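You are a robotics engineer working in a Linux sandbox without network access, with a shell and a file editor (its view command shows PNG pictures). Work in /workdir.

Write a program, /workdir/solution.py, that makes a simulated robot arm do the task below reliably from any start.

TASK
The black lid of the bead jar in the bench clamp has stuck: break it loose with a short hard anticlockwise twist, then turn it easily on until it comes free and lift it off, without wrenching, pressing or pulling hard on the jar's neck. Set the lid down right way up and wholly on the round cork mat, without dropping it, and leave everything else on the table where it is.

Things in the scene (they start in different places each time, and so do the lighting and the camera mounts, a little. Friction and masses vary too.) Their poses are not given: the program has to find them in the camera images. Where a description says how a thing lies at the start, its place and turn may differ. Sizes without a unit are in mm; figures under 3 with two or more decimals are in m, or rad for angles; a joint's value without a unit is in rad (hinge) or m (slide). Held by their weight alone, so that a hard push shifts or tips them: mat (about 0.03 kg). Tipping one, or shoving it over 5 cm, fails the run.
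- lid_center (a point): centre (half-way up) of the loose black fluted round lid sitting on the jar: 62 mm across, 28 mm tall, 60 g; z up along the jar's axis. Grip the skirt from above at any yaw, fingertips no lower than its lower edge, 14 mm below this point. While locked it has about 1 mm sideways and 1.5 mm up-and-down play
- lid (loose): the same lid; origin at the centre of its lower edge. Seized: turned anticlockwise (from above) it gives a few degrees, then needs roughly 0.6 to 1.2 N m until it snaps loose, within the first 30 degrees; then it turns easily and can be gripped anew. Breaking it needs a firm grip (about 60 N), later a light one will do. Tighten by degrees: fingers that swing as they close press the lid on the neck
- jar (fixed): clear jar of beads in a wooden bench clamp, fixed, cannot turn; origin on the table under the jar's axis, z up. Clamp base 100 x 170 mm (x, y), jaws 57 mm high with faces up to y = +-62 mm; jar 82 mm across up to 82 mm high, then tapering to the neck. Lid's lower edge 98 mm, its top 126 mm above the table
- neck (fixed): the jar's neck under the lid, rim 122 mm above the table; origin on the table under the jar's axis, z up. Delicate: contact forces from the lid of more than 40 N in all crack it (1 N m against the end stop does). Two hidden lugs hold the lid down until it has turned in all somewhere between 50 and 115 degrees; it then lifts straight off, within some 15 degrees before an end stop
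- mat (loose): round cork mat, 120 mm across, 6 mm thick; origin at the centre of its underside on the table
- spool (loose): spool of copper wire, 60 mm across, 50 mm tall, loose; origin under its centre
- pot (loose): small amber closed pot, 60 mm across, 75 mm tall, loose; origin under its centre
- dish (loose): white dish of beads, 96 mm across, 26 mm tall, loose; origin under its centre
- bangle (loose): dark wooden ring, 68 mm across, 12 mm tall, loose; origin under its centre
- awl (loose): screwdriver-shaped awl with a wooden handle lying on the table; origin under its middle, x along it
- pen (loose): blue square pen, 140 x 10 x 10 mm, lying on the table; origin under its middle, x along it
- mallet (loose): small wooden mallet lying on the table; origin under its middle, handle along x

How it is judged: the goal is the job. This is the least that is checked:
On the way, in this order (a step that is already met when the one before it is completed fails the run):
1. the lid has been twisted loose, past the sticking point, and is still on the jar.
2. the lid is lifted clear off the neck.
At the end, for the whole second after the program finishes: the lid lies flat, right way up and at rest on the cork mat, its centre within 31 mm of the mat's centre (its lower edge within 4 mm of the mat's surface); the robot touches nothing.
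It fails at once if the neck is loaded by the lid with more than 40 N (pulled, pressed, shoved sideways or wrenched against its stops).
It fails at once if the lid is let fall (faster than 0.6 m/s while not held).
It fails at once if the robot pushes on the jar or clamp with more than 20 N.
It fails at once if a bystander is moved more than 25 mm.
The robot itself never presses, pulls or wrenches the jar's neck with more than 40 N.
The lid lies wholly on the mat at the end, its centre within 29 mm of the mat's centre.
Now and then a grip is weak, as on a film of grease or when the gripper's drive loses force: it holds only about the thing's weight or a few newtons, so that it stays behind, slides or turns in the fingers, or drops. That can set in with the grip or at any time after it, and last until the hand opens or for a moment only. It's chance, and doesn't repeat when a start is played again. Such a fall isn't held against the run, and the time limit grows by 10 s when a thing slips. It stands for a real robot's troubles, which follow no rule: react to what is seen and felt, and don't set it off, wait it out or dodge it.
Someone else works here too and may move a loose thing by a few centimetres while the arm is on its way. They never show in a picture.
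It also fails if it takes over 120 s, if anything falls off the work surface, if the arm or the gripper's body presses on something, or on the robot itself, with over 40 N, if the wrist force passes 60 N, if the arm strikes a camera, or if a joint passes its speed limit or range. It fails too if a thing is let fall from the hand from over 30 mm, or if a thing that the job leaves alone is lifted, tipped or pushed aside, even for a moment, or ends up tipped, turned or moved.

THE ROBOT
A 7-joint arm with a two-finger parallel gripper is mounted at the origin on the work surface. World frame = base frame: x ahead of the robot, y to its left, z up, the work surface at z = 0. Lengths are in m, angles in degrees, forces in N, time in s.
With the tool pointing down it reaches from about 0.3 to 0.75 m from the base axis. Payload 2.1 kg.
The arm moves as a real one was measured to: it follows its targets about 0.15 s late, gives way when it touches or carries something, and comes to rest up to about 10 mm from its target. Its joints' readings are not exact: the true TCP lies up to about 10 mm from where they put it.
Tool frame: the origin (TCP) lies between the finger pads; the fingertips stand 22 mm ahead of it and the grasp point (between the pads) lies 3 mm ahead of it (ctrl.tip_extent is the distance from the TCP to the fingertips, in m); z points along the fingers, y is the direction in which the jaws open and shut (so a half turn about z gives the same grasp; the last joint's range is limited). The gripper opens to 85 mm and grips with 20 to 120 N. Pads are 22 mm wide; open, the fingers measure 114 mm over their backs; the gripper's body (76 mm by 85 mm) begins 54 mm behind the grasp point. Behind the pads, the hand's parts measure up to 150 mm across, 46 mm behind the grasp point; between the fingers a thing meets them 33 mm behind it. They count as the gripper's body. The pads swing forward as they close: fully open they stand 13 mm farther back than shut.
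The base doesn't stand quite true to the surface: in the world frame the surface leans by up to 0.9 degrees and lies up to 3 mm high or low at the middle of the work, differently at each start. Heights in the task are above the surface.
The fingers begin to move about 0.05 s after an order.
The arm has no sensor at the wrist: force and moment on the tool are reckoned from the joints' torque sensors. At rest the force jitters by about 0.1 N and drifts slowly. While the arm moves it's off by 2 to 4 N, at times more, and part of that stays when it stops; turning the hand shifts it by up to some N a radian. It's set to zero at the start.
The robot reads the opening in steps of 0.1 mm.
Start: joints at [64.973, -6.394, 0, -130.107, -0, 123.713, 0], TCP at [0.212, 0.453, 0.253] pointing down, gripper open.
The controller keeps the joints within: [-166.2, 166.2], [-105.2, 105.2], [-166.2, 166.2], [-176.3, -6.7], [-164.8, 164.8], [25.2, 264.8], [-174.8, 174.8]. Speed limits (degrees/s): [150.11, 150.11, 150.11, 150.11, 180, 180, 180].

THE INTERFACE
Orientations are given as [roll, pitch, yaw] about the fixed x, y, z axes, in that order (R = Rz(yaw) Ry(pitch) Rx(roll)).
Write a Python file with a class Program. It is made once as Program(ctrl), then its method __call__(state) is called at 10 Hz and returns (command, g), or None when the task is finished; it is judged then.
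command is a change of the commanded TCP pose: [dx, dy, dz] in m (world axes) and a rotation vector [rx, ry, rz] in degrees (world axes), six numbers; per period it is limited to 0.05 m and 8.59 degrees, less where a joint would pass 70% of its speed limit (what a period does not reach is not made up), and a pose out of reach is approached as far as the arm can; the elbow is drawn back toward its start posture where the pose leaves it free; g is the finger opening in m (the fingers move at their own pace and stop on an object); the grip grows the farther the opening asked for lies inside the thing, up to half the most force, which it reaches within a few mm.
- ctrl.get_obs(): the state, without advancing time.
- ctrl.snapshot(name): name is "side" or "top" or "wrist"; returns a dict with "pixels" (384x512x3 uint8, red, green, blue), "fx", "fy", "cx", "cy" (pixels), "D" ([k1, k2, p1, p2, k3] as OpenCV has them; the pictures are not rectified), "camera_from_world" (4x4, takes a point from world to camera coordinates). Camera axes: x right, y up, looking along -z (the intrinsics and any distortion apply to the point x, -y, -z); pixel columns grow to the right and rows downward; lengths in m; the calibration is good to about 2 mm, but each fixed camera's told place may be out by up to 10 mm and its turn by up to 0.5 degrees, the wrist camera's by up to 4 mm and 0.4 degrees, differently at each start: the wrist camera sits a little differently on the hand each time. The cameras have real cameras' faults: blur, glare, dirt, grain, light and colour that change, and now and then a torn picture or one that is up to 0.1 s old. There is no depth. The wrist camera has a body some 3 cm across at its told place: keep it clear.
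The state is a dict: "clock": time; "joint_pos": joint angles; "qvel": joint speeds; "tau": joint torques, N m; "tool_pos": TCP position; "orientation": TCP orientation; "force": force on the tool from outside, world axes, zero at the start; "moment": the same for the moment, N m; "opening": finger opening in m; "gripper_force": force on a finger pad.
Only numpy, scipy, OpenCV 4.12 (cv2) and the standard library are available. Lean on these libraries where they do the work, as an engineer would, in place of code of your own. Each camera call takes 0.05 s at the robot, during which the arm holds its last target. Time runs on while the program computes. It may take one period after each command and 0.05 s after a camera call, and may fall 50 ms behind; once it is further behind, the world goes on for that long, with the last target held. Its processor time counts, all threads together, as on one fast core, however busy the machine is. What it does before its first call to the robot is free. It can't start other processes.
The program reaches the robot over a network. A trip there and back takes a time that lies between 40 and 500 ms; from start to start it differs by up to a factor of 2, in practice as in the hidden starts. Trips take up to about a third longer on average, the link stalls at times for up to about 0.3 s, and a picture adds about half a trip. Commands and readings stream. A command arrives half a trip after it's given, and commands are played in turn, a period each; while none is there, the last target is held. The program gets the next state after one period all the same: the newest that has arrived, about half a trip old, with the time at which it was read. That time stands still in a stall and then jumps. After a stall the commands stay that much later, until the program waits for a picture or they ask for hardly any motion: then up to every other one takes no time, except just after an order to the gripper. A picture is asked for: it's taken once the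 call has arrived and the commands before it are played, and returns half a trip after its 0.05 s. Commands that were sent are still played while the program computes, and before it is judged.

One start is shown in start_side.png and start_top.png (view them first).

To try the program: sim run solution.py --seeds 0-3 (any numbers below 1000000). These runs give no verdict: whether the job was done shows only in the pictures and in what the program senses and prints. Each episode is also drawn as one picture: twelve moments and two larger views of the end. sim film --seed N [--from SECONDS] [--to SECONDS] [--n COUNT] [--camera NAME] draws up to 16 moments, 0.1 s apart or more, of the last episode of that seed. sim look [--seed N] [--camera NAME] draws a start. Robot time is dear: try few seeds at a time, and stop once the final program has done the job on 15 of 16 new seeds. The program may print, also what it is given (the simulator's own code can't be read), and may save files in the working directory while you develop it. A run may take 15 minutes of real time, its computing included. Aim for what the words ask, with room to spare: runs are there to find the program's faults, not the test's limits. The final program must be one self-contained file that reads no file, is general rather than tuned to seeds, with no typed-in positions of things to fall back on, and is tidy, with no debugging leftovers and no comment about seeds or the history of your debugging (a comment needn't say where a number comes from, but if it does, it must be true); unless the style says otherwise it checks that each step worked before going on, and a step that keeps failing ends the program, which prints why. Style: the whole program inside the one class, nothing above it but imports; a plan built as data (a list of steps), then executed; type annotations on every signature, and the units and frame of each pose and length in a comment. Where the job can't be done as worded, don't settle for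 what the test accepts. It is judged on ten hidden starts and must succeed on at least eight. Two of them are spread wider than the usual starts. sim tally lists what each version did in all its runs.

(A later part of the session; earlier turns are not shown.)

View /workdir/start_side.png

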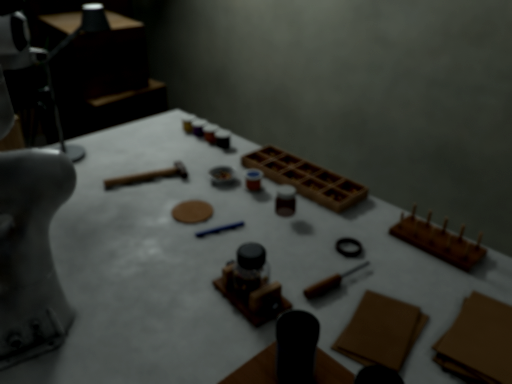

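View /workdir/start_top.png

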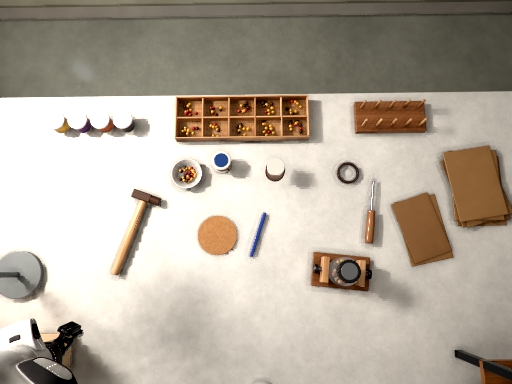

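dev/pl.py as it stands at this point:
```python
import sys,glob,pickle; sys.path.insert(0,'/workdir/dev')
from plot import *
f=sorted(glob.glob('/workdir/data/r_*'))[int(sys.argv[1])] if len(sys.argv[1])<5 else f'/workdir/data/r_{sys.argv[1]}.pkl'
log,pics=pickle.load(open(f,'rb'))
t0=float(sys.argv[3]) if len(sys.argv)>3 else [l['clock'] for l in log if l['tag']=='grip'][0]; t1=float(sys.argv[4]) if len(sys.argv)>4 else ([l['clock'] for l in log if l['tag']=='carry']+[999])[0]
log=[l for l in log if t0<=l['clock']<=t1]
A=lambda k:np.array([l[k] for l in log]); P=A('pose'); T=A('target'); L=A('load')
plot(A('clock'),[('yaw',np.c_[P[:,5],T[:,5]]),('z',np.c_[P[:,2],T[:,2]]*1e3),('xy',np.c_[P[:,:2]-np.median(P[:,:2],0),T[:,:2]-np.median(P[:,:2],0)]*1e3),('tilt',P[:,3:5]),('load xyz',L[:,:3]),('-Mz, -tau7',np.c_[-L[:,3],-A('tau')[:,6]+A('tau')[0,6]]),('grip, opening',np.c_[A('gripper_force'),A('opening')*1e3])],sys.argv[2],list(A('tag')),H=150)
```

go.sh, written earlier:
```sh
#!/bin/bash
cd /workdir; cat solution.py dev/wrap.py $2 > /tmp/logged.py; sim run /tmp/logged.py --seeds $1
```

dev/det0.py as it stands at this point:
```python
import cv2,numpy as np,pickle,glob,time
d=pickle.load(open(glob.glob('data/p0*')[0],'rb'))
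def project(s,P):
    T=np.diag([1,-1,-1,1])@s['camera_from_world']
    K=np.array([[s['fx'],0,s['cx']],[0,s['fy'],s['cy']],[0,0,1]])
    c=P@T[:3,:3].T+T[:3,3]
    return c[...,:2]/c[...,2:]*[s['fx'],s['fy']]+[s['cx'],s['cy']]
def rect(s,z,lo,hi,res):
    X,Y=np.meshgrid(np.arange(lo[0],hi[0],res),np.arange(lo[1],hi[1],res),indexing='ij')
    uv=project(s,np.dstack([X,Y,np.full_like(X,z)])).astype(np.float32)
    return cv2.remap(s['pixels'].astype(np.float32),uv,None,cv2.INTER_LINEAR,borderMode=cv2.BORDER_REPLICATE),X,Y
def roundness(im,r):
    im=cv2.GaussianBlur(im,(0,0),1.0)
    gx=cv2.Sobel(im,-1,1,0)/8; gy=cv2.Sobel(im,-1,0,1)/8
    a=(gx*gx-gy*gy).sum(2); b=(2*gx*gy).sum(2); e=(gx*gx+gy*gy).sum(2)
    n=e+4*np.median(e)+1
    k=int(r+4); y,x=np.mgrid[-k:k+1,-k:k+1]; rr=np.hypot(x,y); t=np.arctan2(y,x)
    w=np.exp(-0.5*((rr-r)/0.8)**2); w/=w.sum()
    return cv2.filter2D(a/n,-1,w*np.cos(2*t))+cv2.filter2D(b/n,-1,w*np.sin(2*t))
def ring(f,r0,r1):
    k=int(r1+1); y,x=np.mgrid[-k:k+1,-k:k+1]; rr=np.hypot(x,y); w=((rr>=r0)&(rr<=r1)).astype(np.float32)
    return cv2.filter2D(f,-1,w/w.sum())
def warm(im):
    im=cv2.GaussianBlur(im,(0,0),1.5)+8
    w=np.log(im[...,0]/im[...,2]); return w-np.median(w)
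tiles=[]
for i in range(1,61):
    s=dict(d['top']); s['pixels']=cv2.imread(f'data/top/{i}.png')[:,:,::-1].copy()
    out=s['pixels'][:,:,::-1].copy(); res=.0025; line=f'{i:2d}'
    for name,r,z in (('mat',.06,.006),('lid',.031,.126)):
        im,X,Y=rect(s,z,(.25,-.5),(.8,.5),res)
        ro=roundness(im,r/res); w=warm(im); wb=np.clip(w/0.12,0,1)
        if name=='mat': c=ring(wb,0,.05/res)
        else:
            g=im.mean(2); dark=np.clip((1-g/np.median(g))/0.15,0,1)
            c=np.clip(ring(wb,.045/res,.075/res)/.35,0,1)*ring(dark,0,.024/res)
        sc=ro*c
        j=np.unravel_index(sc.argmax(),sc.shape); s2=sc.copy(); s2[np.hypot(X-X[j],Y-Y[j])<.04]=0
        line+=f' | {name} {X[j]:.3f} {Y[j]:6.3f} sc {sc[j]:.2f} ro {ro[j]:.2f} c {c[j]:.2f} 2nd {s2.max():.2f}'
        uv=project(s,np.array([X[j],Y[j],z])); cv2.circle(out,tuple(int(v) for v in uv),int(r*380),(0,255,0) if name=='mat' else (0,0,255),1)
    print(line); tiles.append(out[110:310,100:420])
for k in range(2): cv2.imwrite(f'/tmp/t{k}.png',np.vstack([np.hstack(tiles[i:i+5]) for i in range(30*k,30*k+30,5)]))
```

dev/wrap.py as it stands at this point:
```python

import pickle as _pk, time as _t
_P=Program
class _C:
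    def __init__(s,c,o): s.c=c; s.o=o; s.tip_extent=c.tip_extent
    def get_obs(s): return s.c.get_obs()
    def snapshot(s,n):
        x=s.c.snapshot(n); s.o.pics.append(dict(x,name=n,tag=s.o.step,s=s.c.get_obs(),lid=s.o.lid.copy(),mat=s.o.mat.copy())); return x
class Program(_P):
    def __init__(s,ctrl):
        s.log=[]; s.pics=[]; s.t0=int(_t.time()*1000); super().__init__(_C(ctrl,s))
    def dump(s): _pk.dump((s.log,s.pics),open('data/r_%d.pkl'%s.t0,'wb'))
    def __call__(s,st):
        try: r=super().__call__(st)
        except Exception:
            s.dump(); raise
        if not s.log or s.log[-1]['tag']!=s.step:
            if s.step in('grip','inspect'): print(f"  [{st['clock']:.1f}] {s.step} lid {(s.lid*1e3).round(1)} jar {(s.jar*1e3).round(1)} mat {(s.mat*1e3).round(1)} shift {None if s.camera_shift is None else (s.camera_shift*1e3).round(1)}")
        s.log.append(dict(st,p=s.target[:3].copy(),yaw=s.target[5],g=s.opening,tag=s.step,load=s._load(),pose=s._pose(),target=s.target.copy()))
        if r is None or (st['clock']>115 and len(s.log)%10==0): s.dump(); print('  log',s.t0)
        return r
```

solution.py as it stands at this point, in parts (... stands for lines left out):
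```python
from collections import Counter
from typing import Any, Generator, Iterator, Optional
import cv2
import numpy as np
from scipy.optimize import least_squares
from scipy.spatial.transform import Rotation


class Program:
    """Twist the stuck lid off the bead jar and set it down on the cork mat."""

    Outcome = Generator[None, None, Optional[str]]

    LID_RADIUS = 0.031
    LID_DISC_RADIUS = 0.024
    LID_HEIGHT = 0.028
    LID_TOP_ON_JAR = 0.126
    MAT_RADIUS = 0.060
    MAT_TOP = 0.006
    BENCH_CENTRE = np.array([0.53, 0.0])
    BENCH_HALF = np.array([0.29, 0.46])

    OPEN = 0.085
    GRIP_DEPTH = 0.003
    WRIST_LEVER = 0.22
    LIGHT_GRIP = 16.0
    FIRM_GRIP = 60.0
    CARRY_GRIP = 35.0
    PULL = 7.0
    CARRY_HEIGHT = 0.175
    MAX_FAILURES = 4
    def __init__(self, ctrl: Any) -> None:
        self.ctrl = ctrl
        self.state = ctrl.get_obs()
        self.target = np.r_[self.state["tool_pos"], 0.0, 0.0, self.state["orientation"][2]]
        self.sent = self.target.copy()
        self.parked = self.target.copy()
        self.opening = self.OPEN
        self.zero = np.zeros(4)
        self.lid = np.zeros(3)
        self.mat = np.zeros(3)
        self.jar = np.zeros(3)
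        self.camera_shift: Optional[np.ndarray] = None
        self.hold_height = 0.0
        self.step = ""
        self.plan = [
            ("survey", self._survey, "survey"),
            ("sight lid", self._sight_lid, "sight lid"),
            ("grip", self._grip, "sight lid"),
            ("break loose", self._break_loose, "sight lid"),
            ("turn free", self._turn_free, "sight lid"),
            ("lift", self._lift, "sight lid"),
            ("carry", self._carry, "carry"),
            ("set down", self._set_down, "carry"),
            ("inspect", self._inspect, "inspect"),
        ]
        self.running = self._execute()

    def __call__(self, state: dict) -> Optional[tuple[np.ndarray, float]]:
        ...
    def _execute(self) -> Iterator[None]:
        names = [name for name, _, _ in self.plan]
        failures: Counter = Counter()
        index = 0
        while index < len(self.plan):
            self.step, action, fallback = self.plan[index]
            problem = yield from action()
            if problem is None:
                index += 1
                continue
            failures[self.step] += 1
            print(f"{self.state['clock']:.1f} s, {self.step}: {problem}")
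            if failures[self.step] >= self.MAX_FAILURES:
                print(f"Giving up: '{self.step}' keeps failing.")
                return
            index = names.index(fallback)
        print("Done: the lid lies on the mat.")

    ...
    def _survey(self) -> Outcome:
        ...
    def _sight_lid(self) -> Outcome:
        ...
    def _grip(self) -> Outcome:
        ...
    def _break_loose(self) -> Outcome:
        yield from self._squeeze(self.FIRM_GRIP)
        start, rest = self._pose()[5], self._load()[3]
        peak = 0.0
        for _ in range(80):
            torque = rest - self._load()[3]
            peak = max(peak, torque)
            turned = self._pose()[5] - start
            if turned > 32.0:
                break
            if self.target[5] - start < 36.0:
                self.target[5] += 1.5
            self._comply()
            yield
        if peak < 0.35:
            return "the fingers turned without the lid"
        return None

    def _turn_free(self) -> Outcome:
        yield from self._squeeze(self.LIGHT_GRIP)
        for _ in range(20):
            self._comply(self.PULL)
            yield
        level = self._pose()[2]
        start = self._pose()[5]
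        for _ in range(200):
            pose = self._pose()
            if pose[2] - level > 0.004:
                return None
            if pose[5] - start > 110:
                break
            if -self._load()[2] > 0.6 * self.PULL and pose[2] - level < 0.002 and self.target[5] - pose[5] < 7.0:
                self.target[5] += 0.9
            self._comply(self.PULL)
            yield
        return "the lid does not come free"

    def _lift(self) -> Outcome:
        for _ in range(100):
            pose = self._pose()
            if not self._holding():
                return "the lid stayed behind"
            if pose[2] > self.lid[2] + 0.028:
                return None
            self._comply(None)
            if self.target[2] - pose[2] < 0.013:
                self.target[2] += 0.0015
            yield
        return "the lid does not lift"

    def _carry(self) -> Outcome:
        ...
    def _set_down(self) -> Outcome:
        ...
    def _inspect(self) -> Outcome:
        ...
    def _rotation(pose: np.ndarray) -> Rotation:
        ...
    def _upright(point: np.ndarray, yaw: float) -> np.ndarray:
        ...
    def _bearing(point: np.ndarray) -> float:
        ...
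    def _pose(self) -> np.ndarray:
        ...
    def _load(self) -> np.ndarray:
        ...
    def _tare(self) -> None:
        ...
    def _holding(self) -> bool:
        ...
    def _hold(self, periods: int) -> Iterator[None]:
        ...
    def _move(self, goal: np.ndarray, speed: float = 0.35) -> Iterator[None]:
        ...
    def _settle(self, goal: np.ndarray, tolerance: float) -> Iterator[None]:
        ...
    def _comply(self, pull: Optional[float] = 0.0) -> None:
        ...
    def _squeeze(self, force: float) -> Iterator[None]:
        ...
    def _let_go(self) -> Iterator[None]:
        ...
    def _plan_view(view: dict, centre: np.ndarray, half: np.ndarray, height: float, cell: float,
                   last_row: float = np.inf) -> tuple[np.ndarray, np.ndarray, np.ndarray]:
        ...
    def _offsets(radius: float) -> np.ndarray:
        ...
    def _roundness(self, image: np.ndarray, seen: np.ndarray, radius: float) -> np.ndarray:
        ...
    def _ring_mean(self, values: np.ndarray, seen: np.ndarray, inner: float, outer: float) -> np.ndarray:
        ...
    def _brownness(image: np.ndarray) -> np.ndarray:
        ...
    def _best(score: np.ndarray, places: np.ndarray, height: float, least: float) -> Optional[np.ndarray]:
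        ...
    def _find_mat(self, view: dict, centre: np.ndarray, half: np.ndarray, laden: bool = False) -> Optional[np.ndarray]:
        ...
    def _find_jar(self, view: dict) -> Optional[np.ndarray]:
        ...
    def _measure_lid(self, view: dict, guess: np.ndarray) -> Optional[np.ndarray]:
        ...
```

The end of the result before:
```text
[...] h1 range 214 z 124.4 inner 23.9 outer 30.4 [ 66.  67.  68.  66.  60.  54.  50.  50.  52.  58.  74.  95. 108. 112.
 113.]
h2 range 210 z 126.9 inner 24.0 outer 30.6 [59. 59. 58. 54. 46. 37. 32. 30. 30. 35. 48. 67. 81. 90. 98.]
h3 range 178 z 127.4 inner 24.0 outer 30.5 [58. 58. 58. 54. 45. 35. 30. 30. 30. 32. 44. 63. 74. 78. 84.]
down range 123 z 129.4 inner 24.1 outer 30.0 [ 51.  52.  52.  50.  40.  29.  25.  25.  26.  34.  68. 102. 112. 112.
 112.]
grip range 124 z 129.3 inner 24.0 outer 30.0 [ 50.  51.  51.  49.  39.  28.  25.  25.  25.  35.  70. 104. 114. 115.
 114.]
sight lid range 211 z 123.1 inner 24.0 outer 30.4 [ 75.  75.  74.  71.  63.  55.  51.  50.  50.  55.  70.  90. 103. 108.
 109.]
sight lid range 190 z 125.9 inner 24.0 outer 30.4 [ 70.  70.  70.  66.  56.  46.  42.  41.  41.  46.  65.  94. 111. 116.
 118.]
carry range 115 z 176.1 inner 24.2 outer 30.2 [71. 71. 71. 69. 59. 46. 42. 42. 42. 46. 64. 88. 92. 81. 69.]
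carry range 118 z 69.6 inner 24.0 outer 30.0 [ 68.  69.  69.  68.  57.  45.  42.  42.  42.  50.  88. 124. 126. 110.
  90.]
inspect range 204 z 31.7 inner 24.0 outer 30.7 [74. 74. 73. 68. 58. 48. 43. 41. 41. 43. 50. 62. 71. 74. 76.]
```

```bash
cd /workdir; cat > solution.py <<'E'
from collections import Counter, deque
from typing import Any, Callable, Iterator, NamedTuple, Optional

import cv2
import numpy as np
from scipy.optimize import least_squares
from scipy.spatial.transform import Rotation


class Program:
    """Twist the stuck lid off the bead jar and set it down on the cork mat.

    Conventions, unless a comment says otherwise:
    - lengths are in m, angles in degrees, forces in N, moments in N m;
    - a point is [x, y, z] in the world frame;
    - a pose is the TCP's [x, y, z, lean about x, lean about y, yaw] in the world frame,
      with the fingers pointing straight down at zero lean;
    - a view is a snapshot; a cell is the side of one pixel of a plan view, in m;
    - a method that returns Iterator[None] yields once for every 0.1 s control period.
    """

    class Setback(Exception):
        """A step did not work; the message says why."""

    class Step(NamedTuple):
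        name: str
        action: Callable[[], Iterator[None]]
        fallback: str  # the step to go back to after a setback
        laden: bool = False  # the lid has to stay in the hand throughout

    # The things: sizes in m, heights in m above the work surface.
    LID_RADIUS = 0.031
    LID_DISC_RADIUS = 0.0235  # the grey disc on the lid's top
    LID_HEIGHT = 0.028
    LID_TOP_ON_JAR = 0.126
    MAT_RADIUS = 0.060
    MAT_TOP = 0.006
    MAT_TOLERANCE = 0.018  # lid's centre from the mat's; it overhangs from 0.029 on

    # The part of the bench that is searched: centre and half extent, world [x, y], m.
    BENCH_CENTRE = np.array([0.53, 0.0])
    BENCH_HALF = np.array([0.29, 0.46])
    OVERVIEW = np.array([0.60, 0.0, 0.38, 0.0, 0.0, 0.0])  # pose from which the wrist camera sees it
    TRAVEL_HEIGHT = 0.185  # world z of the TCP, m, at which a held lid clears the jar

    # The hand.
    OPEN = 0.085  # finger opening, m
    GRIP_DEPTH = 0.001  # TCP below the lid's top, m: fingertips about 10 mm above its lower edge
    WRIST_LEVER = 0.22  # m from the lid up to the point about which the moment is reported
    LIGHT_GRIP = 20.0  # N on a pad
    FIRM_GRIP = 60.0  # N on a pad
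    PULL = 9.0  # N upward, enough to feel the lugs let go
    MAX_LOAD = 22.0  # N between hand and jar at which a step is broken off

    MAX_SETBACKS = 4  # of any one step

    def __init__(self, ctrl: Any) -> None:
        self.ctrl = ctrl
        self.state = ctrl.get_obs()
        self.parked = self._upright(self.state["tool_pos"], self.state["orientation"][2])  # start pose
        self.target = self.parked.copy()  # pose to be commanded
        self.sent = self.parked.copy()  # pose commanded so far
        self.opening = self.OPEN  # finger opening to be commanded, m
        self.load_zero = np.zeros(4)  # see _load
        self.heights: deque = deque(maxlen=6)  # latest world z of the TCP, m

        self.lid = np.zeros(3)  # point: centre of the lid's top
        self.mat = np.zeros(3)  # point: centre of the mat's top
        self.jar: Optional[np.ndarray] = None  # point: where the lid's top is while on the jar
        self.first_view: Optional[dict] = None  # the bench from above before anything is touched
        self.camera_shift: Optional[np.ndarray] = None  # wrist camera from its told place, tool [x, y], m
        self.grip_height = 0.0  # world z of the TCP when it took hold, m
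        self.surveys = 0
        self.twisted = False  # the lid has resisted a twist, so it may have turned
        self.loose = False  # the lid has been felt to turn easily
        self.on_jar = True

        self.plan = [
            self.Step("survey", self._survey, "survey"),
            self.Step("sight lid", self._sight_lid, "survey"),
            self.Step("grip", self._grip, "sight lid"),
            self.Step("break loose", self._break_loose, "sight lid"),
            self.Step("turn free", self._turn_free, "sight lid"),
            self.Step("lift off", self._lift_off, "sight lid"),
            self.Step("carry", self._carry, "carry", laden=True),
            self.Step("set down", self._set_down, "carry", laden=True),
            self.Step("inspect", self._inspect, "survey"),
        ]
        self.step = self.plan[0]
        self.setbacks: Counter = Counter()
        self.running = self._execute()

    def __call__(self, state: dict) -> Optional[tuple[np.ndarray, float]]:
        self.state = state
        self.heights.append(state["tool_pos"][2])
        try:
            next(self.running)
        except StopIteration:
            return None
        turn = self._rotation(self.target) * self._rotation(self.sent).inv()
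        command = np.r_[self.target[:3] - self.sent[:3], turn.as_rotvec(degrees=True)]
        self.sent = self.target.copy()
        return command, float(self.opening)

    def _execute(self) -> Iterator[None]:
        """Work through the plan, going back after a setback."""
        names = [step.name for step in self.plan]
        index = 0
        while index < len(self.plan):
            self.step = self.plan[index]
            fallback = self.step.fallback
            try:
                for _ in self.step.action():
                    yield
                    if self.step.laden and not self._holding():
                        fallback = "survey"
                        raise self.Setback("the lid slipped out of the hand")
                index += 1
            except self.Setback as setback:
                print(f"{self.state['clock']:.1f} s, {self.step.name}: {setback}")
                self.setbacks[self.step.name] += 1
                if self.setbacks[self.step.name] >= self.MAX_SETBACKS:
                    print(f"Giving up: the step '{self.step.name}' keeps failing.")
                    return
                index = names.index(fallback)
        print("Done: the lid lies on the mat.")

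    # ---------------------------------------------------------------- steps

    def _survey(self) -> Iterator[None]:
        """Find the lid and the mat, by turns with the top camera and the wrist camera."""
        camera, pose = ("wrist", self.OVERVIEW) if self.surveys % 2 else ("top", self.parked)
        self.surveys += 1
        yield from self._let_go()
        if self.first_view is not None:
            yield from self._travel(pose)
        yield from self._hold(4)
        view = self._snapshot(camera)
        if self.first_view is None:
            self.first_view = view
        mat = self._find_mat(view, self.BENCH_CENTRE, self.BENCH_HALF)
        if mat is not None:
            self.mat = mat
        if self.on_jar:
            self.jar = lid = self._find_jar(view)
        else:
            lid = self._find_fallen_lid(view)
            if lid is None:  # it may have dropped back on the neck
                lid = self.jar
        if lid is None or not self.mat.any():
            raise self.Setback(f"the {camera} camera does not find the {'lid' if lid is None else 'mat'}")
        self.lid = lid

    def _sight_lid(self) -> Iterator[None]:
        """Hover over the lid and measure its place with the wrist camera."""
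        yield from self._let_go()
        yaw = self._bearing(self.lid) if self.on_jar else self._clear_yaw(self.lid)
        if self.camera_shift is None:
            # A quarter turn of the hand between two sightings tells how the camera really sits on it.
            first = yield from self._sight_lid_at(yaw + 90.0)
            axes = self._rotation(self.target).as_matrix()[:2, :2]
            second = yield from self._sight_lid_at(yaw)
            axes -= self._rotation(self.target).as_matrix()[:2, :2]
            shift = np.linalg.solve(axes, (second - first)[:2])
            if np.linalg.norm(shift) > 0.012:
                raise self.Setback("two sightings of the lid disagree")
            self.camera_shift = shift
            self.lid = second + self._rotation(self.target).apply(np.r_[shift, 0.0])
        else:
            self.lid = yield from self._sight_lid_at(yaw)

    def _grip(self) -> Iterator[None]:
        """Lower the open hand round the lid's skirt and close it lightly."""
        grasp = self._upright(self.lid - [0.0, 0.0, self.GRIP_DEPTH], self.target[5])  # pose
        above = self._raised(grasp, 0.022)  # pose with the fingertips still clear of the lid
        yield from self._move(above, speed=0.08)
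        yield from self._settle(above, 0.002)
        yield from self._move(self.target + grasp - above, speed=0.04)
        yield from self._settle(grasp, 0.0012)
        self._tare()
        self.grip_height = self._pose()[2]
        yield from self._set_fingers(2 * self.LID_RADIUS + 0.002, 5)
        yield from self._set_fingers(2 * self.LID_RADIUS - 0.0005, 5)
        yield from self._squeeze(self.LIGHT_GRIP)
        if not self._holding():
            raise self.Setback("there is nothing between the fingers")

    def _break_loose(self) -> Iterator[None]:
        """With a firm grip, twist through the sticking point, which lies in the first 30 degrees."""
        if self.loose:
            return
        yield from self._squeeze(self.FIRM_GRIP)
        start, rest, peak = self._pose()[5], self._load()[3], 0.0
        for _ in range(120):
            peak = max(peak, rest - self._load()[3])
            if self._pose()[5] - start > 32.0 or self._has_risen():
                break
            if self.twisted:  # how far it turned before is unknown, so feel for the lugs
                self._turn_while_held_down()
            else:
                self.target[5] = min(self.target[5] + 1.5, start + 36.0)
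                self._comply()
            yield
        else:
            raise self.Setback("the hand does not turn")
        if peak < 0.35 and not self.twisted:
            raise self.Setback("the fingers turned without the lid")
        self.twisted = True

    def _turn_free(self) -> Iterator[None]:
        """With a light grip and a gentle pull, turn on until the lugs let the lid rise."""
        if not self.on_jar:
            return
        yield from self._squeeze(self.LIGHT_GRIP)
        start = self._pose()[5]
        torques = deque([-self._load()[3]] * 20, maxlen=20)
        for _ in range(220):
            if self._has_risen():
                return
            torques.append(-self._load()[3])
            if min(list(torques)[-2:]) - np.median(torques) > 0.35:
                yield from self._back_off()
                return
            turned = self._pose()[5] - start
            self.loose = self.loose or turned > 30.0
            if turned > 100.0:
                break
            self._turn_while_held_down()
            yield
        raise self.Setback("the lid does not come free")

    def _lift_off(self) -> Iterator[None]:
        """Draw the lid straight up off the neck, giving way sideways."""
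        for _ in range(70):
            if not self._holding():
                raise self.Setback("the lid stayed behind")
            if self._pose()[2] - self.grip_height > (0.030 if self.on_jar else 0.008):
                self.on_jar, self.loose = False, True
                return
            self._comply(None)
            if self.target[2] - self._pose()[2] < 0.014:
                self.target[2] += 0.0015
            yield
        raise self.Setback("the lid does not lift")

    def _carry(self) -> Iterator[None]:
        """Take the lid to just above the mat, looking twice in case the mat has been moved."""
        self.opening = 2 * self.LID_RADIUS - 0.003
        yaw = self._clear_yaw(self.mat)
        retreat = 0.03 * self.setbacks["carry"]  # m, world z: a wider view for another try
        for height, reach in ((self.TRAVEL_HEIGHT + retreat, 0.12), (0.065, 0.07)):  # TCP's world z, search radius
            yield from self._travel(self._upright(np.r_[self.mat[:2], height], yaw))
            self.mat = yield from self._look(
                lambda view: self._find_mat(view, self.mat[:2], np.full(2, reach)), "mat", 0.004)

    def _set_down(self) -> Iterator[None]:
        """Lower the lid until the mat is felt to carry it."""
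        above = self._upright(np.r_[self.mat[:2], self.target[2]], self.target[5])  # pose
        yield from self._move(above, speed=0.08)
        yield from self._settle(above, 0.004)
        yield from self._lower_until_touch(self.MAT_TOP + 0.002)
        self.lid = np.r_[self._pose()[:2], self.MAT_TOP + self.LID_HEIGHT]

    def _inspect(self) -> Iterator[None]:
        """Let go, draw back, and check that the lid lies right way up and wholly on the mat."""
        yield from self._let_go()
        self.lid = yield from self._sight_lid_at(self.target[5])
        self.mat = yield from self._look(
            lambda view: self._find_mat(view, self.mat[:2], np.full(2, 0.07)), "mat", 0.004)
        miss = np.linalg.norm(self.lid[:2] - self.mat[:2])
        if miss > self.MAT_TOLERANCE:
            raise self.Setback(f"the lid lies {1000 * miss:.0f} mm from the mat's centre")

    # ---------------------------------------------------------------- feeling

    def _pose(self) -> np.ndarray:
        """The measured pose, its yaw unwrapped to lie near the target's."""
        fingers = Rotation.from_euler("xyz", self.state["orientation"], degrees=True).apply([0.0, 0.0, 1.0])
        yaw = self.target[5] + (self.state["orientation"][2] - self.target[5] + 180.0) % 360.0 - 180.0
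        return np.r_[self.state["tool_pos"], np.degrees([fingers[1], -fingers[0]]), yaw]

    def _load(self) -> np.ndarray:
        """[Fx, Fy, Fz, Mz] on the hand since the last tare, world axes.

        The sideways forces are taken from the moments, which are the steadier reading.
        """
        mx, my, mz = self.state["moment"]
        return np.array([-my / self.WRIST_LEVER, mx / self.WRIST_LEVER, self.state["force"][2], mz]) - self.load_zero

    def _tare(self) -> None:
        self.load_zero = self.load_zero + self._load()

    def _holding(self) -> bool:
        """Something presses on the pads or keeps them apart."""
        return self.state["gripper_force"] > 2.0 or self.state["opening"] > self.opening + 0.0005

    def _has_risen(self) -> bool:
        """The hand has come up by more than the locked lid's play."""
        return self._pose()[2] - self.grip_height > 0.006

    def _comply(self, pull: Optional[float] = 0.0) -> None:
        """Shift the target to unload the lid sideways and to pull it up with `pull` N (None: leave z)."""
        load = self._load()
        if np.linalg.norm(load[:3]) > self.MAX_LOAD:
            raise self.Setback("the load on the lid is too high")
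        self.target[:2] += np.clip(0.00008 * load[:2], -0.0006, 0.0006)
        self.target[3:5] -= 0.06 * (self.target[3:5] + self._pose()[3:5])
        if pull is not None:
            self.target[2] += np.clip(0.00008 * (load[2] + pull), -0.0008, 0.0008)

    def _turn_while_held_down(self) -> None:
        """Pull gently, and turn only while the lugs answer the pull, so as to halt short of the end stop."""
        held_down = -self._load()[2] > 0.65 * self.PULL and self.heights[-1] - self.heights[0] < 0.0006
        if held_down and self.target[5] - self._pose()[5] < 6.5:
            self.target[5] += 0.8
        self._comply(self.PULL)

    def _back_off(self) -> Iterator[None]:
        """Ease a turn that met resistance: at its end stop the lid now rises, else it is still stuck."""
        self.target[5] = self._pose()[5] - 5.0
        for _ in range(30):
            if self._has_risen():
                return
            self._comply(self.PULL)
            yield
        self.loose = False
        raise self.Setback("the lid is still stuck")

    def _lower_until_touch(self, floor: float) -> Iterator[None]:
        """Creep down until the hand is stopped, but not below world z = `floor`, m."""
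        self._tare()
        while self._load()[2] < 4.0 or self.heights[-3] - self.heights[-1] > 0.001:
            if self.target[2] < floor - 0.010:
                raise self.Setback("nothing is felt under the lid")
            self.target[2] -= 0.0012
            yield
        self.target[2] += 0.005

    # ---------------------------------------------------------------- fingers

    def _set_fingers(self, opening: float, periods: int) -> Iterator[None]:
        """Ramp the finger opening to `opening`, m, giving way to the pads' swing."""
        for self.opening in np.linspace(self.opening, opening, periods + 1)[1:]:
            self._comply()
            yield

    def _squeeze(self, force: float) -> Iterator[None]:
        """Tighten or ease the grip by degrees to about `force`, N."""
        for attempt in range(4):
            excess = self.state["gripper_force"] - force
            if attempt and abs(excess) < 5.0:
                return
            if excess > 0.0:  # easing takes about 45 N off for each mm of opening
                yield from self._set_fingers(self.state["opening"] + excess / 45e3, 2)
            elif attempt or self.state["gripper_force"] > 2.0:  # tightening adds about 21 N for each mm asked
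                yield from self._set_fingers(max(self.opening + excess / 21e3, 0.057), 1 + int(-excess / 6.0))
            yield from self._set_fingers(self.opening, 6)

    def _let_go(self) -> Iterator[None]:
        """Open the hand without a jolt, first putting back a lid that is partly lifted."""
        if self.opening == self.OPEN:
            return
        if self.on_jar and self._holding():
            self.target[5] = self._pose()[5]
            for _ in range(30):
                if self._load()[2] > -1.0 and self._pose()[2] < self.grip_height + 0.008 or self._load()[2] > 3.0:
                    break
                self.target[2] -= 0.001
                yield
        for self.opening in np.linspace(self.state["opening"], 2 * self.LID_RADIUS + 0.003, 5):
            yield
        self.opening = self.OPEN
        yield from self._hold(4)

    # ---------------------------------------------------------------- motion

    @staticmethod
    def _rotation(pose: np.ndarray) -> Rotation:
        """World from tool."""
        lean = Rotation.from_rotvec([pose[3], pose[4], 0.0], degrees=True)
        return lean * Rotation.from_euler("xyz", [180.0, 0.0, pose[5]], degrees=True)

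    @staticmethod
    def _upright(point: np.ndarray, yaw: float) -> np.ndarray:
        """The pose at `point` with the fingers straight down."""
        return np.r_[point, 0.0, 0.0, yaw]

    @staticmethod
    def _raised(pose: np.ndarray, rise: float) -> np.ndarray:
        """`pose` moved up by `rise`, m."""
        return pose + [0.0, 0.0, rise, 0.0, 0.0, 0.0]

    @staticmethod
    def _bearing(point: np.ndarray) -> float:
        """The yaw at which the last joint is in mid range over `point`."""
        return float(np.degrees(np.arctan2(point[1], point[0])))

    @staticmethod
    def _hold(periods: int) -> Iterator[None]:
        for _ in range(periods):
            yield

    def _move(self, goal: np.ndarray, speed: float = 0.35) -> Iterator[None]:
        """Ease the target along a straight line to the pose `goal`, at up to `speed`, m/s."""
        start, way = self.target.copy(), goal - self.target
        seconds = np.pi / 2 * max(np.linalg.norm(way[:3]) / speed, abs(way[5]) / 75.0, 0.1)
        for phase in np.linspace(0.0, np.pi, int(np.ceil(10 * seconds)) + 1)[1:]:
            self.target = start + way * (1.0 - np.cos(phase)) / 2.0
            yield

    def _travel(self, goal: np.ndarray) -> Iterator[None]:
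        """Go to the pose `goal`: up first, and over everything on the bench if it lies to one side."""
        aside = np.linalg.norm(goal[:2] - self.target[:2]) > 0.03 or abs(goal[5] - self.target[5]) > 5.0
        level = self.TRAVEL_HEIGHT if aside else goal[2]  # world z, m
        if self.target[2] < level:
            yield from self._move(self._raised(self.target, level - self.target[2]), speed=0.15)
        yield from self._move(self._raised(goal, max(level - goal[2], 0.0)), speed=0.35 if aside else 0.15)
        if goal[2] < level:
            yield from self._move(goal, speed=0.15)

    def _settle(self, goal: np.ndarray, tolerance: float) -> Iterator[None]:
        """Trim the target until the arm rests within `tolerance`, m, of the pose `goal`."""
        self._tare()
        for period in range(36):
            if self._load()[2] > 9.0:
                self.target[2] = self._pose()[2] + 0.005
                raise self.Setback("something is in the hand's way")
            if period >= 6:  # by now the readings have caught up with the last move
                error = goal - self._pose()
                if np.linalg.norm(error[:3]) < tolerance and np.linalg.norm(error[3:5]) < 300.0 * tolerance:
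                    return
                self.target[:5] += 0.12 * error[:5]
            yield
        if np.linalg.norm(goal[:3] - self._pose()[:3]) > tolerance + 0.003:
            raise self.Setback("the arm does not reach its place")

    # ---------------------------------------------------------------- looking

    def _snapshot(self, camera: str) -> dict:
        """A view, with "last_row" added: the pixel row from which the hand hides the scene."""
        view = dict(self.ctrl.snapshot(camera))
        view["last_row"] = view["pixels"].shape[0]
        if camera == "wrist":
            view["last_row"] = view["cy"] + (35.0 if self.opening == self.OPEN else 0.0)
            if self.camera_shift is not None:
                correction = np.eye(4)
                correction[:3, 3] = -self._rotation(self.target).apply(np.r_[self.camera_shift, 0.0])
                view["camera_from_world"] = view["camera_from_world"] @ correction
        return view

    def _look(self, find: Callable[[dict], Optional[np.ndarray]], what: str, tolerance: float) -> Iterator[None]:
        """Return the point that `find` gives in two wrist views alike to within `tolerance`, m."""
        yield from self._hold(3)
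        points: list[np.ndarray] = []
        for _ in range(5):
            yield
            point = find(self._snapshot("wrist"))
            if point is None:
                continue
            for earlier in points:
                if np.linalg.norm(point - earlier) < tolerance:
                    return (point + earlier) / 2.0
            points.append(point)
        raise self.Setback(f"the wrist camera does not see the {what}")

    def _sight_lid_at(self, yaw: float) -> Iterator[None]:
        """Hover over the lid at `yaw` and return the point at the centre of its top."""
        height = 0.06 + 0.02 * self.setbacks[self.step.name]  # m above the lid: a new angle for another try
        yield from self._travel(self._upright(self.lid + [0.0, 0.0, height], yaw))
        return (yield from self._look(lambda view: self._measure_lid(view, self.lid), "lid", 0.003))

    def _clear_yaw(self, point: np.ndarray) -> float:
        """The yaw at which the hand, low over `point`, has the fewest things beside its fingers."""
        image, _, places = self._plan_view(self.first_view, point[:2], np.full(2, 0.11), 0.04, 0.0025)
        clutter = np.abs(self._edges(image))
        offsets = (places - point[:2]) @ [1.0, 1.0j]

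        def cost(turn: float) -> float:
            tool = offsets * np.exp(-1j * np.radians(self._bearing(point) + turn))  # x + iy along the hand's axes, m
            beside = (np.abs(tool.real) < 0.03) & (np.abs(np.abs(tool.imag) - 0.065) < 0.035)
            return float(clutter[beside].mean()) + 0.0006 * abs(turn)

        return self._bearing(point) + min(range(-75, 91, 15), key=cost)

    # ---------------------------------------------------------------- pictures

    @staticmethod
    def _plan_view(view: dict, centre: np.ndarray, half: np.ndarray, height: float,
                   cell: float) -> tuple[np.ndarray, np.ndarray, np.ndarray]:
        """Project a view on the plane world z = `height`, over world [x, y] = `centre` +- `half`, m.

        Returns the image, a mask of the pixels really seen, and each pixel's world [x, y], m.
        """
        cols, rows = 2 * np.round(half / cell).astype(int) + 1
        corner = centre - cell * np.array([cols // 2, rows // 2])
        world_from_pixel = np.array([[cell, 0, corner[0]], [0, cell, corner[1]], [0, 0, height], [0, 0, 1]])
        camera_from_pixel = np.diag([1, -1, -1]) @ view["camera_from_world"][:3] @ world_from_pixel
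        lens = np.array([[view["fx"], 0, view["cx"]], [0, view["fy"], view["cy"]], [0, 0, 1]])
        u, v = cv2.initUndistortRectifyMap(lens, np.asarray(view["D"], float), np.linalg.inv(camera_from_pixel),
                                           np.eye(3), (int(cols), int(rows)), cv2.CV_32FC1)
        pixels = view["pixels"].astype(np.float32)
        image = cv2.remap(pixels, u, v, cv2.INTER_LINEAR, borderMode=cv2.BORDER_REPLICATE)
        seen = (u >= 0) & (u < pixels.shape[1]) & (v >= 0) & (v < view["last_row"])
        places = corner + cell * np.dstack(np.meshgrid(np.arange(cols), np.arange(rows)))
        return image, seen.astype(np.float32), places

    @staticmethod
    def _kernel_offsets(radius: float) -> np.ndarray:
        """Column + i row, in pixels from the middle, over a kernel that holds a circle of `radius` pixels."""
        steps = np.arange(-int(radius) - 3, int(radius) + 4)
        return steps[None, :] + 1j * steps[:, None]

    @staticmethod
    def _edges(image: np.ndarray) -> np.ndarray:
        """Complex edge map: magnitude near 1 on any edge clear of the grain, angle twice the edge's normal."""
        smooth = cv2.GaussianBlur(image, (0, 0), 1.0)
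        slope = (cv2.Sobel(smooth, -1, 1, 0) + 1j * cv2.Sobel(smooth, -1, 0, 1)) / 8.0
        energy = (np.abs(slope) ** 2).sum(axis=2)
        return (slope ** 2).sum(axis=2) / (energy + 4.0 * np.median(energy) + 1.0)

    def _roundness(self, image: np.ndarray, seen: np.ndarray, radius: float) -> np.ndarray:
        """How well, up to 1, the edges follow a circle of `radius` pixels about each pixel."""
        edges = seen * self._edges(image)
        offsets = self._kernel_offsets(radius)
        ring = np.exp(-0.5 * ((np.abs(offsets) - radius) / 0.8) ** 2)
        ring /= ring.sum()
        radial = ring * np.exp(2j * np.angle(offsets))
        match = cv2.filter2D(edges.real, -1, radial.real) + cv2.filter2D(edges.imag, -1, radial.imag)
        return match / np.maximum(cv2.filter2D(seen, -1, ring), 0.4)

    def _ring_mean(self, values: np.ndarray, seen: np.ndarray, inner: float, outer: float) -> np.ndarray:
        """Mean of the seen `values` from `inner` to `outer` pixels away from each pixel."""
        distance = np.abs(self._kernel_offsets(outer))
        ring = ((distance >= inner) & (distance <= outer)).astype(np.float32)
        return cv2.filter2D(values * seen, -1, ring) / np.maximum(cv2.filter2D(seen, -1, ring), 1.0)

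    @staticmethod
    def _brownness(image: np.ndarray, seen: np.ndarray) -> np.ndarray:
        """0 where a pixel has the bench's colour, 1 where it is clearly warmer."""
        smooth = cv2.GaussianBlur(image, (0, 0), 1.5) + 8.0
        warmth = np.log(smooth[..., 0] / smooth[..., 2])
        return np.clip((warmth - np.quantile(warmth[seen > 0], 0.35)) / 0.12, 0.0, 1.0)

    @staticmethod
    def _darkness(image: np.ndarray, seen: np.ndarray) -> np.ndarray:
        """0 where a pixel is as bright as the bench, 1 where it is clearly darker."""
        grey = image.mean(axis=2)
        return np.clip((1.0 - grey / np.median(grey[seen > 0])) / 0.15, 0.0, 1.0)

    @staticmethod
    def _best(score: np.ndarray, places: np.ndarray, height: float, least: float) -> Optional[np.ndarray]:
        """The point at world z = `height`, m, with the top score, if that reaches `least`."""
        _, best, _, (col, row) = cv2.minMaxLoc(score)
        return np.r_[places[row, col], height] if best >= least else None

    def _find_mat(self, view: dict, centre: np.ndarray, half: np.ndarray) -> Optional[np.ndarray]:
        """The point at the middle of a brown disc of the mat's size, within world [x, y] = `centre` +- `half`."""
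        cell = 0.0025
        image, seen, places = self._plan_view(view, centre, half + self.MAT_RADIUS, self.MAT_TOP, cell)
        cork = self._ring_mean(self._brownness(image, seen), seen, 0.042 / cell, 0.054 / cell)
        return self._best(self._roundness(image, seen, self.MAT_RADIUS / cell) * cork, places, self.MAT_TOP, 0.55)

    def _find_jar(self, view: dict) -> Optional[np.ndarray]:
        """The point on top of a dark disc of the lid's size that has the wooden clamp about it."""
        cell = 0.0025
        image, seen, places = self._plan_view(view, self.BENCH_CENTRE, self.BENCH_HALF, self.LID_TOP_ON_JAR, cell)
        dark = self._darkness(image, seen)
        clamp = self._ring_mean(self._brownness(image, seen) * dark, seen, 0.040 / cell, 0.065 / cell)
        score = (self._roundness(image, seen, self.LID_RADIUS / cell) * np.minimum(clamp / 0.35, 1.0)
                 * self._ring_mean(dark, seen, 0.0, self.LID_RADIUS / cell))
        return self._best(score, places, self.LID_TOP_ON_JAR, 0.3)

    def _find_fallen_lid(self, view: dict) -> Optional[np.ndarray]:
        """The point on top of a dark disc of the lid's size on the bench, where none lay at first."""
        cell = 0.0025
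        scores = []
        for picture in (view, self.first_view):
            image, seen, places = self._plan_view(picture, self.BENCH_CENTRE, self.BENCH_HALF, self.LID_HEIGHT, cell)
            scores.append(self._roundness(image, seen, self.LID_RADIUS / cell)
                          * self._ring_mean(self._darkness(image, seen), seen, 0.0, self.LID_RADIUS / cell))
        new = scores[0] * (cv2.dilate(scores[1], np.ones((15, 15), np.uint8)) < 0.7 * scores[0])
        return self._best(new, places, self.LID_HEIGHT, 0.45)

    def _measure_lid(self, view: dict, guess: np.ndarray) -> Optional[np.ndarray]:
        """The point at the centre of the lid's top, from the grey disc on it, near the point `guess`."""
        cell = 0.0015
        image, seen, places = self._plan_view(view, guess[:2], np.full(2, 0.075), guess[2], cell)
        score = sum(self._roundness(image, seen, r / cell) for r in (self.LID_DISC_RADIUS, self.LID_RADIUS))
        lid = self._best(score, places, guess[2], 0.5)
        if lid is None:
            return None
        eye = np.linalg.inv(view["camera_from_world"])[:3, 3]  # point
        cell, rays, reach = 0.00025, 72, 130  # reach in pixels
        angles, radii = np.arange(rays) * 2 * np.pi / rays, cell * np.arange(reach)  # rad, m
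        for band in (0.004, 0.002):  # m either side of the expected edge
            image, _, _ = self._plan_view(view, lid[:2], np.full(2, reach * cell), lid[2], cell)
            grey = cv2.GaussianBlur(image.mean(axis=2), (0, 0), 2.0)
            polar = cv2.warpPolar(grey, (reach, rays), (reach, reach), reach, cv2.INTER_LINEAR)
            near = np.abs(radii - self.LID_DISC_RADIUS) <= band
            edge = radii[near][np.gradient(polar, axis=1)[:, near].argmin(axis=1)]
            rim = edge[:, None] * np.c_[np.cos(angles), np.sin(angles)]  # world [x, y] from `lid`, m
            fit = least_squares(lambda circle: np.linalg.norm(rim - circle[:2], axis=1) - circle[2],
                                [0.0, 0.0, self.LID_DISC_RADIUS], loss="cauchy", f_scale=0.0004)
            # The disc's apparent size gives its distance from the camera.
            lid = eye + (lid + np.r_[fit.x[:2], 0.0] - eye) * self.LID_DISC_RADIUS / fit.x[2]
        if np.mean(np.abs(fit.fun) < 0.0007) < 0.6 or abs(lid[2] - guess[2]) > 0.02:
            return None
        return lid
E
sed -i 's/tag=s\.o\.step,/tag=s.o.step.name,/; s/\["tag"\]!=s.step/X/; s/s.log\[-1\]\[.tag.\]!=s.step:/s.log[-1]["tag"]!=s.step.name:/; s/if s.step in(/if s.step.name in(/; s/{s.step} lid/{s.step.name} lid/; s/tag=s.step,/tag=s.step.name,/' dev/wrap.py
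cat > dev/dettop.py <<'E'
import pickle,glob,numpy as np,cv2,sys
sys.path.insert(0,'/workdir')
from solution import Program
P=Program.__new__(Program)
d=pickle.load(open(glob.glob('data/p0*')[0],'rb'))
rec=[]
def best(score,places,h,least):
    _,b,_,(c,r)=cv2.minMaxLoc(score); s2=score.copy(); s2[np.linalg.norm(places-places[r,c],axis=2)<.04]=0
    rec.append((b,s2.max(),*places[r,c])); return Program._best(score,places,h,least)
P._best=best
for i in range(1,61):
    s=dict(d['top'],last_row=384); s['pixels']=cv2.imread(f'data/top/{i}.png')[:,:,::-1].copy()
    P._find_mat(s,P.BENCH_CENTRE,P.BENCH_HALF); P._find_jar(s)
r=np.array(rec).reshape(60,8)
for k,n in((0,'mat'),(4,'jar')):
    o=np.argsort(r[:,k]-r[:,k+1])[:6]; print(n,'min',r[:,k].min().round(2),[(int(i)+1,r[i,k:k+4].round(2).tolist()) for i in o])
E
python3 dev/dettop.py
cat > dev/f_mu.py <<'E'
_W=Program
class Program(_W):
    def _break_loose(s):
        s.FIRM_GRIP=12.0 if not s.setbacks else 60.0
        s.LIGHT_GRIP=20.0
        yield from super()._break_loose()
E
dev/go.sh 3 dev/f_mu.py; python3 dev/pl.py -1 /tmp/p.png
```

View /tmp/p.png

```text
mat min 0.88 [(52, [0.9, 0.64, 0.55, -0.09]), (38, [0.89, 0.61, 0.64, -0.2]), (23, [0.95, 0.67, 0.56, -0.15]), (2, [0.91, 0.57, 0.5, -0.02]), (29, [0.93, 0.58, 0.42, 0.11]), (53, [0.95, 0.6, 0.53, 0.3])]
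jar min 0.65 [(9, [0.65, 0.48, 0.47, 0.17]), (8, [0.74, 0.52, 0.49, 0.2]), (12, [0.91, 0.68, 0.59, 0.14]), (60, [0.7, 0.47, 0.57, -0.18]), (28, [0.72, 0.49, 0.56, 0.17]), (50, [0.7, 0.45, 0.58, -0.2])]
seed 3: ran (49.69 s, 0.11 s of it while the program computed)
  peaks (forces smoothed over 0.04 s; joint_speed as a share of its limit): {'wrist_N': 10.64, 'joint_speed': 0.41}; upsets: ['mat was moved 25 mm at 3.2 s']
  printed:
      [7.8] grip lid [551.5  56.8 129.1] jar [547.5  55.  126. ] mat [ 437.5 -132.5    6. ] shift [-0.8  0.1]
      [43.4] inspect lid [ 418.6 -107.2   34. ] jar [547.5  55.  126. ] mat [ 422.5 -107.5    6. ] shift [-0.8  0.1]
    Done: the lid lies on the mat.
      log 1799214455552
seed 3 drawn, picture: /workdir/pics/film_4_3.png
1 run
```

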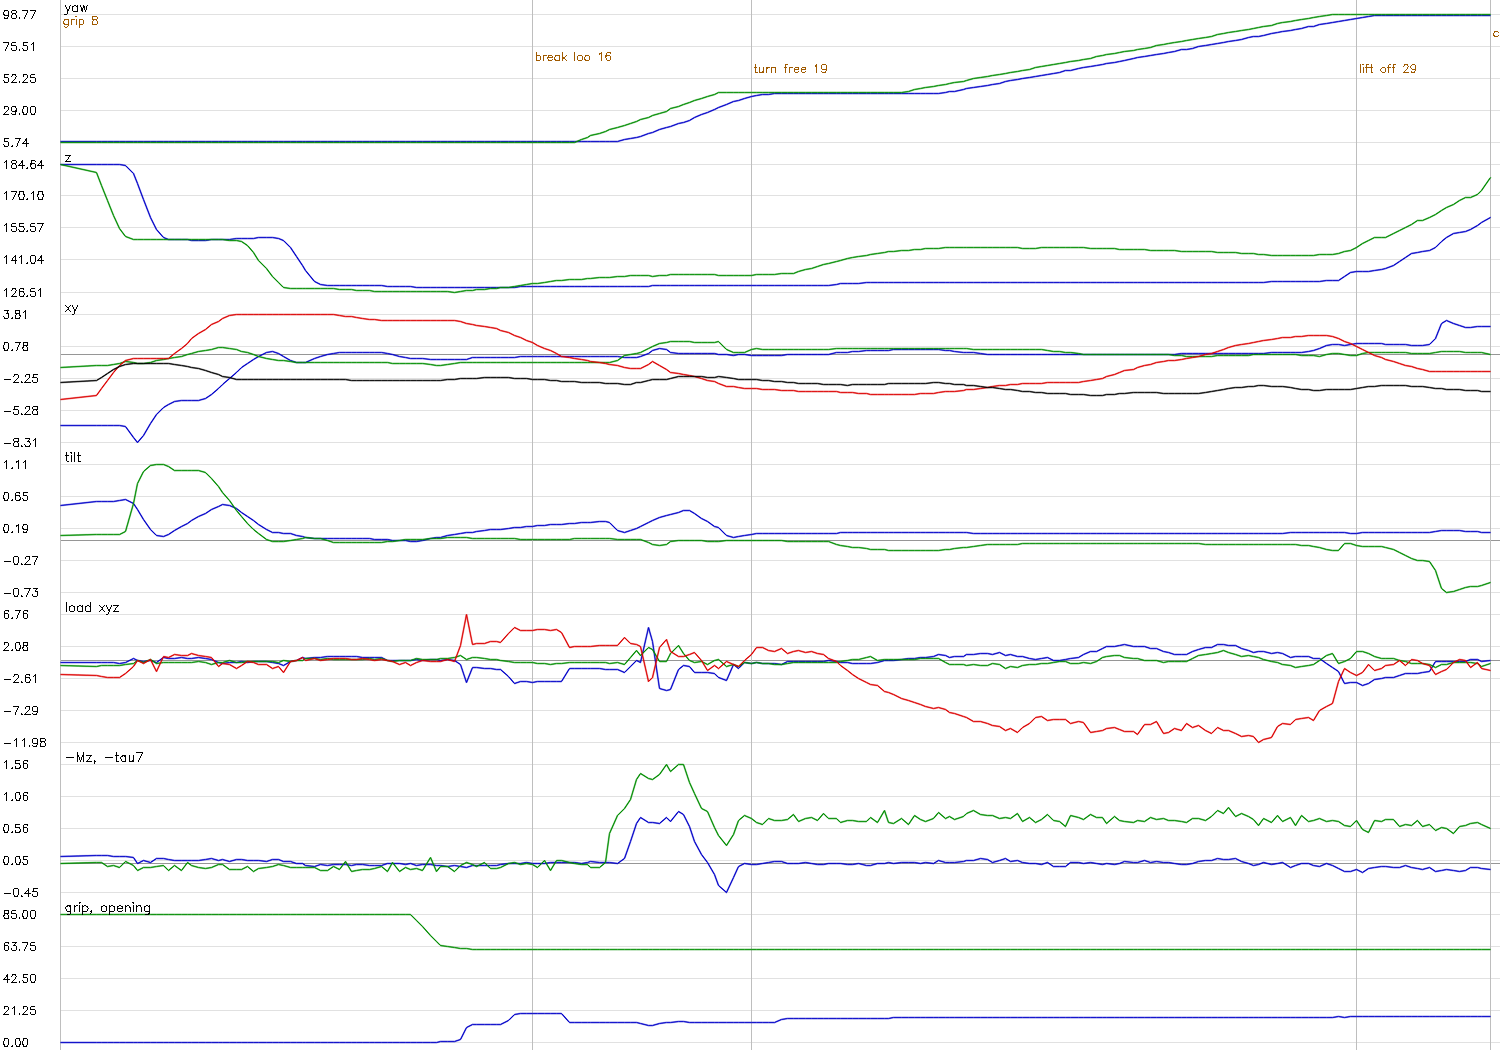

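```bash
cd /workdir; sed -i 's/LIGHT_GRIP = 20.0/LIGHT_GRIP = 16.0/; s/PULL = 9.0/PULL = 8.0/' solution.py
cat > dev/f_touch.py <<'E'
_W=Program
class Program(_W):
    def _inspect(s):
        yield from super()._inspect()
        s.opening=.02
        yield from s._move(s._upright(s.lid+[0,0,.034],s.target[5]),.1); yield from s._hold(8)
        yield from s._lower_until_touch(.02)
        print('  touch top %.1f vision %.1f'%(s._pose()[2]*1e3-22,s.lid[2]*1e3), 'miss', ((s.lid-s.mat)[:2]*1e3).round(1))
        yield from s._move(s._raised(s.target,.05),.1); yield from s._hold(4)
E
dev/go.sh 4-7 dev/f_touch.py
```

```text
seed 4: ran (56.18 s, 0.11 s of it while the program computed)
  peaks (forces smoothed over 0.04 s; joint_speed as a share of its limit): {'wrist_N': 8.22, 'joint_speed': 0.41}
  printed:
      [8.7] grip lid [ 576.8 -275.5  130.4] jar [ 565. -265.  126.] mat [555. 220.   6.] shift [-0.7  0.3]
      [46.5] inspect lid [562.7 215.3  34. ] jar [ 565. -265.  126.] mat [565.  217.5   6. ] shift [-0.7  0.3]
      touch top 41.2 vision 36.8 miss [-5.8 -3.6]
    Done: the lid lies on the mat.
      log 1799214520105
seed 5: ran (51.66 s, 0.11 s of it while the program computed)
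  peaks (forces smoothed over 0.04 s; joint_speed as a share of its limit): {'wrist_N': 7.99, 'joint_speed': 0.41}
  printed:
      [8.1] grip lid [ 566.8 -190.6  124.6] jar [ 557.5 -180.   126. ] mat [550.  112.5   6. ] shift [1.7 1.5]
      [42.0] inspect lid [553.3 106.3  34. ] jar [ 557.5 -180.   126. ] mat [555.  107.5   6. ] shift [1.7 1.5]
      touch top 38.8 vision 34.7 miss [-1.8 -3.5]
    Done: the lid lies on the mat.
      log 1799214520159
seed 6: ran (61.78 s, 0.12 s of it while the program computed)
  peaks (forces smoothed over 0.04 s; joint_speed as a share of its limit): {'wrist_N': 11.38, 'joint_speed': 0.41}
  printed:
      [7.4] grip lid [562.7 195.6 135.8] jar [552.5 195.  126. ] mat [ 475. -195.    6.] shift [-1.4  1.4]
      [50.8] inspect lid [ 475.5 -191.    34. ] jar [552.5 195.  126. ] mat [ 477.5 -192.5    6. ] shift [-1.4  1.4]
      touch top 40.9 vision 42.5 miss [-2.6  4.8]
    Done: the lid lies on the mat.
      log 1799214520104
seed 7: ran (53.82 s, 0.12 s of it while the program computed)
  peaks (forces smoothed over 0.04 s; joint_speed as a share of its limit): {'wrist_N': 9.54, 'joint_speed': 0.41}
  printed:
      [7.3] grip lid [546.5  77.2 132.7] jar [537.5  77.5 126. ] mat [ 440. -190.    6.] shift [-1.4 -1. ]
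      [43.6] inspect lid [ 435.4 -189.8   34. ] jar [537.5  77.5 126. ] mat [ 440.  -192.5    6. ] shift [-1.4 -1. ]
      touch top 35.6 vision 35.7 miss [-8.7  2.7]
    Done: the lid lies on the mat.
      log 1799214520110
seed 4 drawn, picture: /workdir/pics/film_8_4.png
seed 5 drawn, picture: /workdir/pics/film_8_5.png
seed 6 drawn, picture: /workdir/pics/film_8_6.png
seed 7 drawn, picture: /workdir/pics/film_8_7.png
4 run
```

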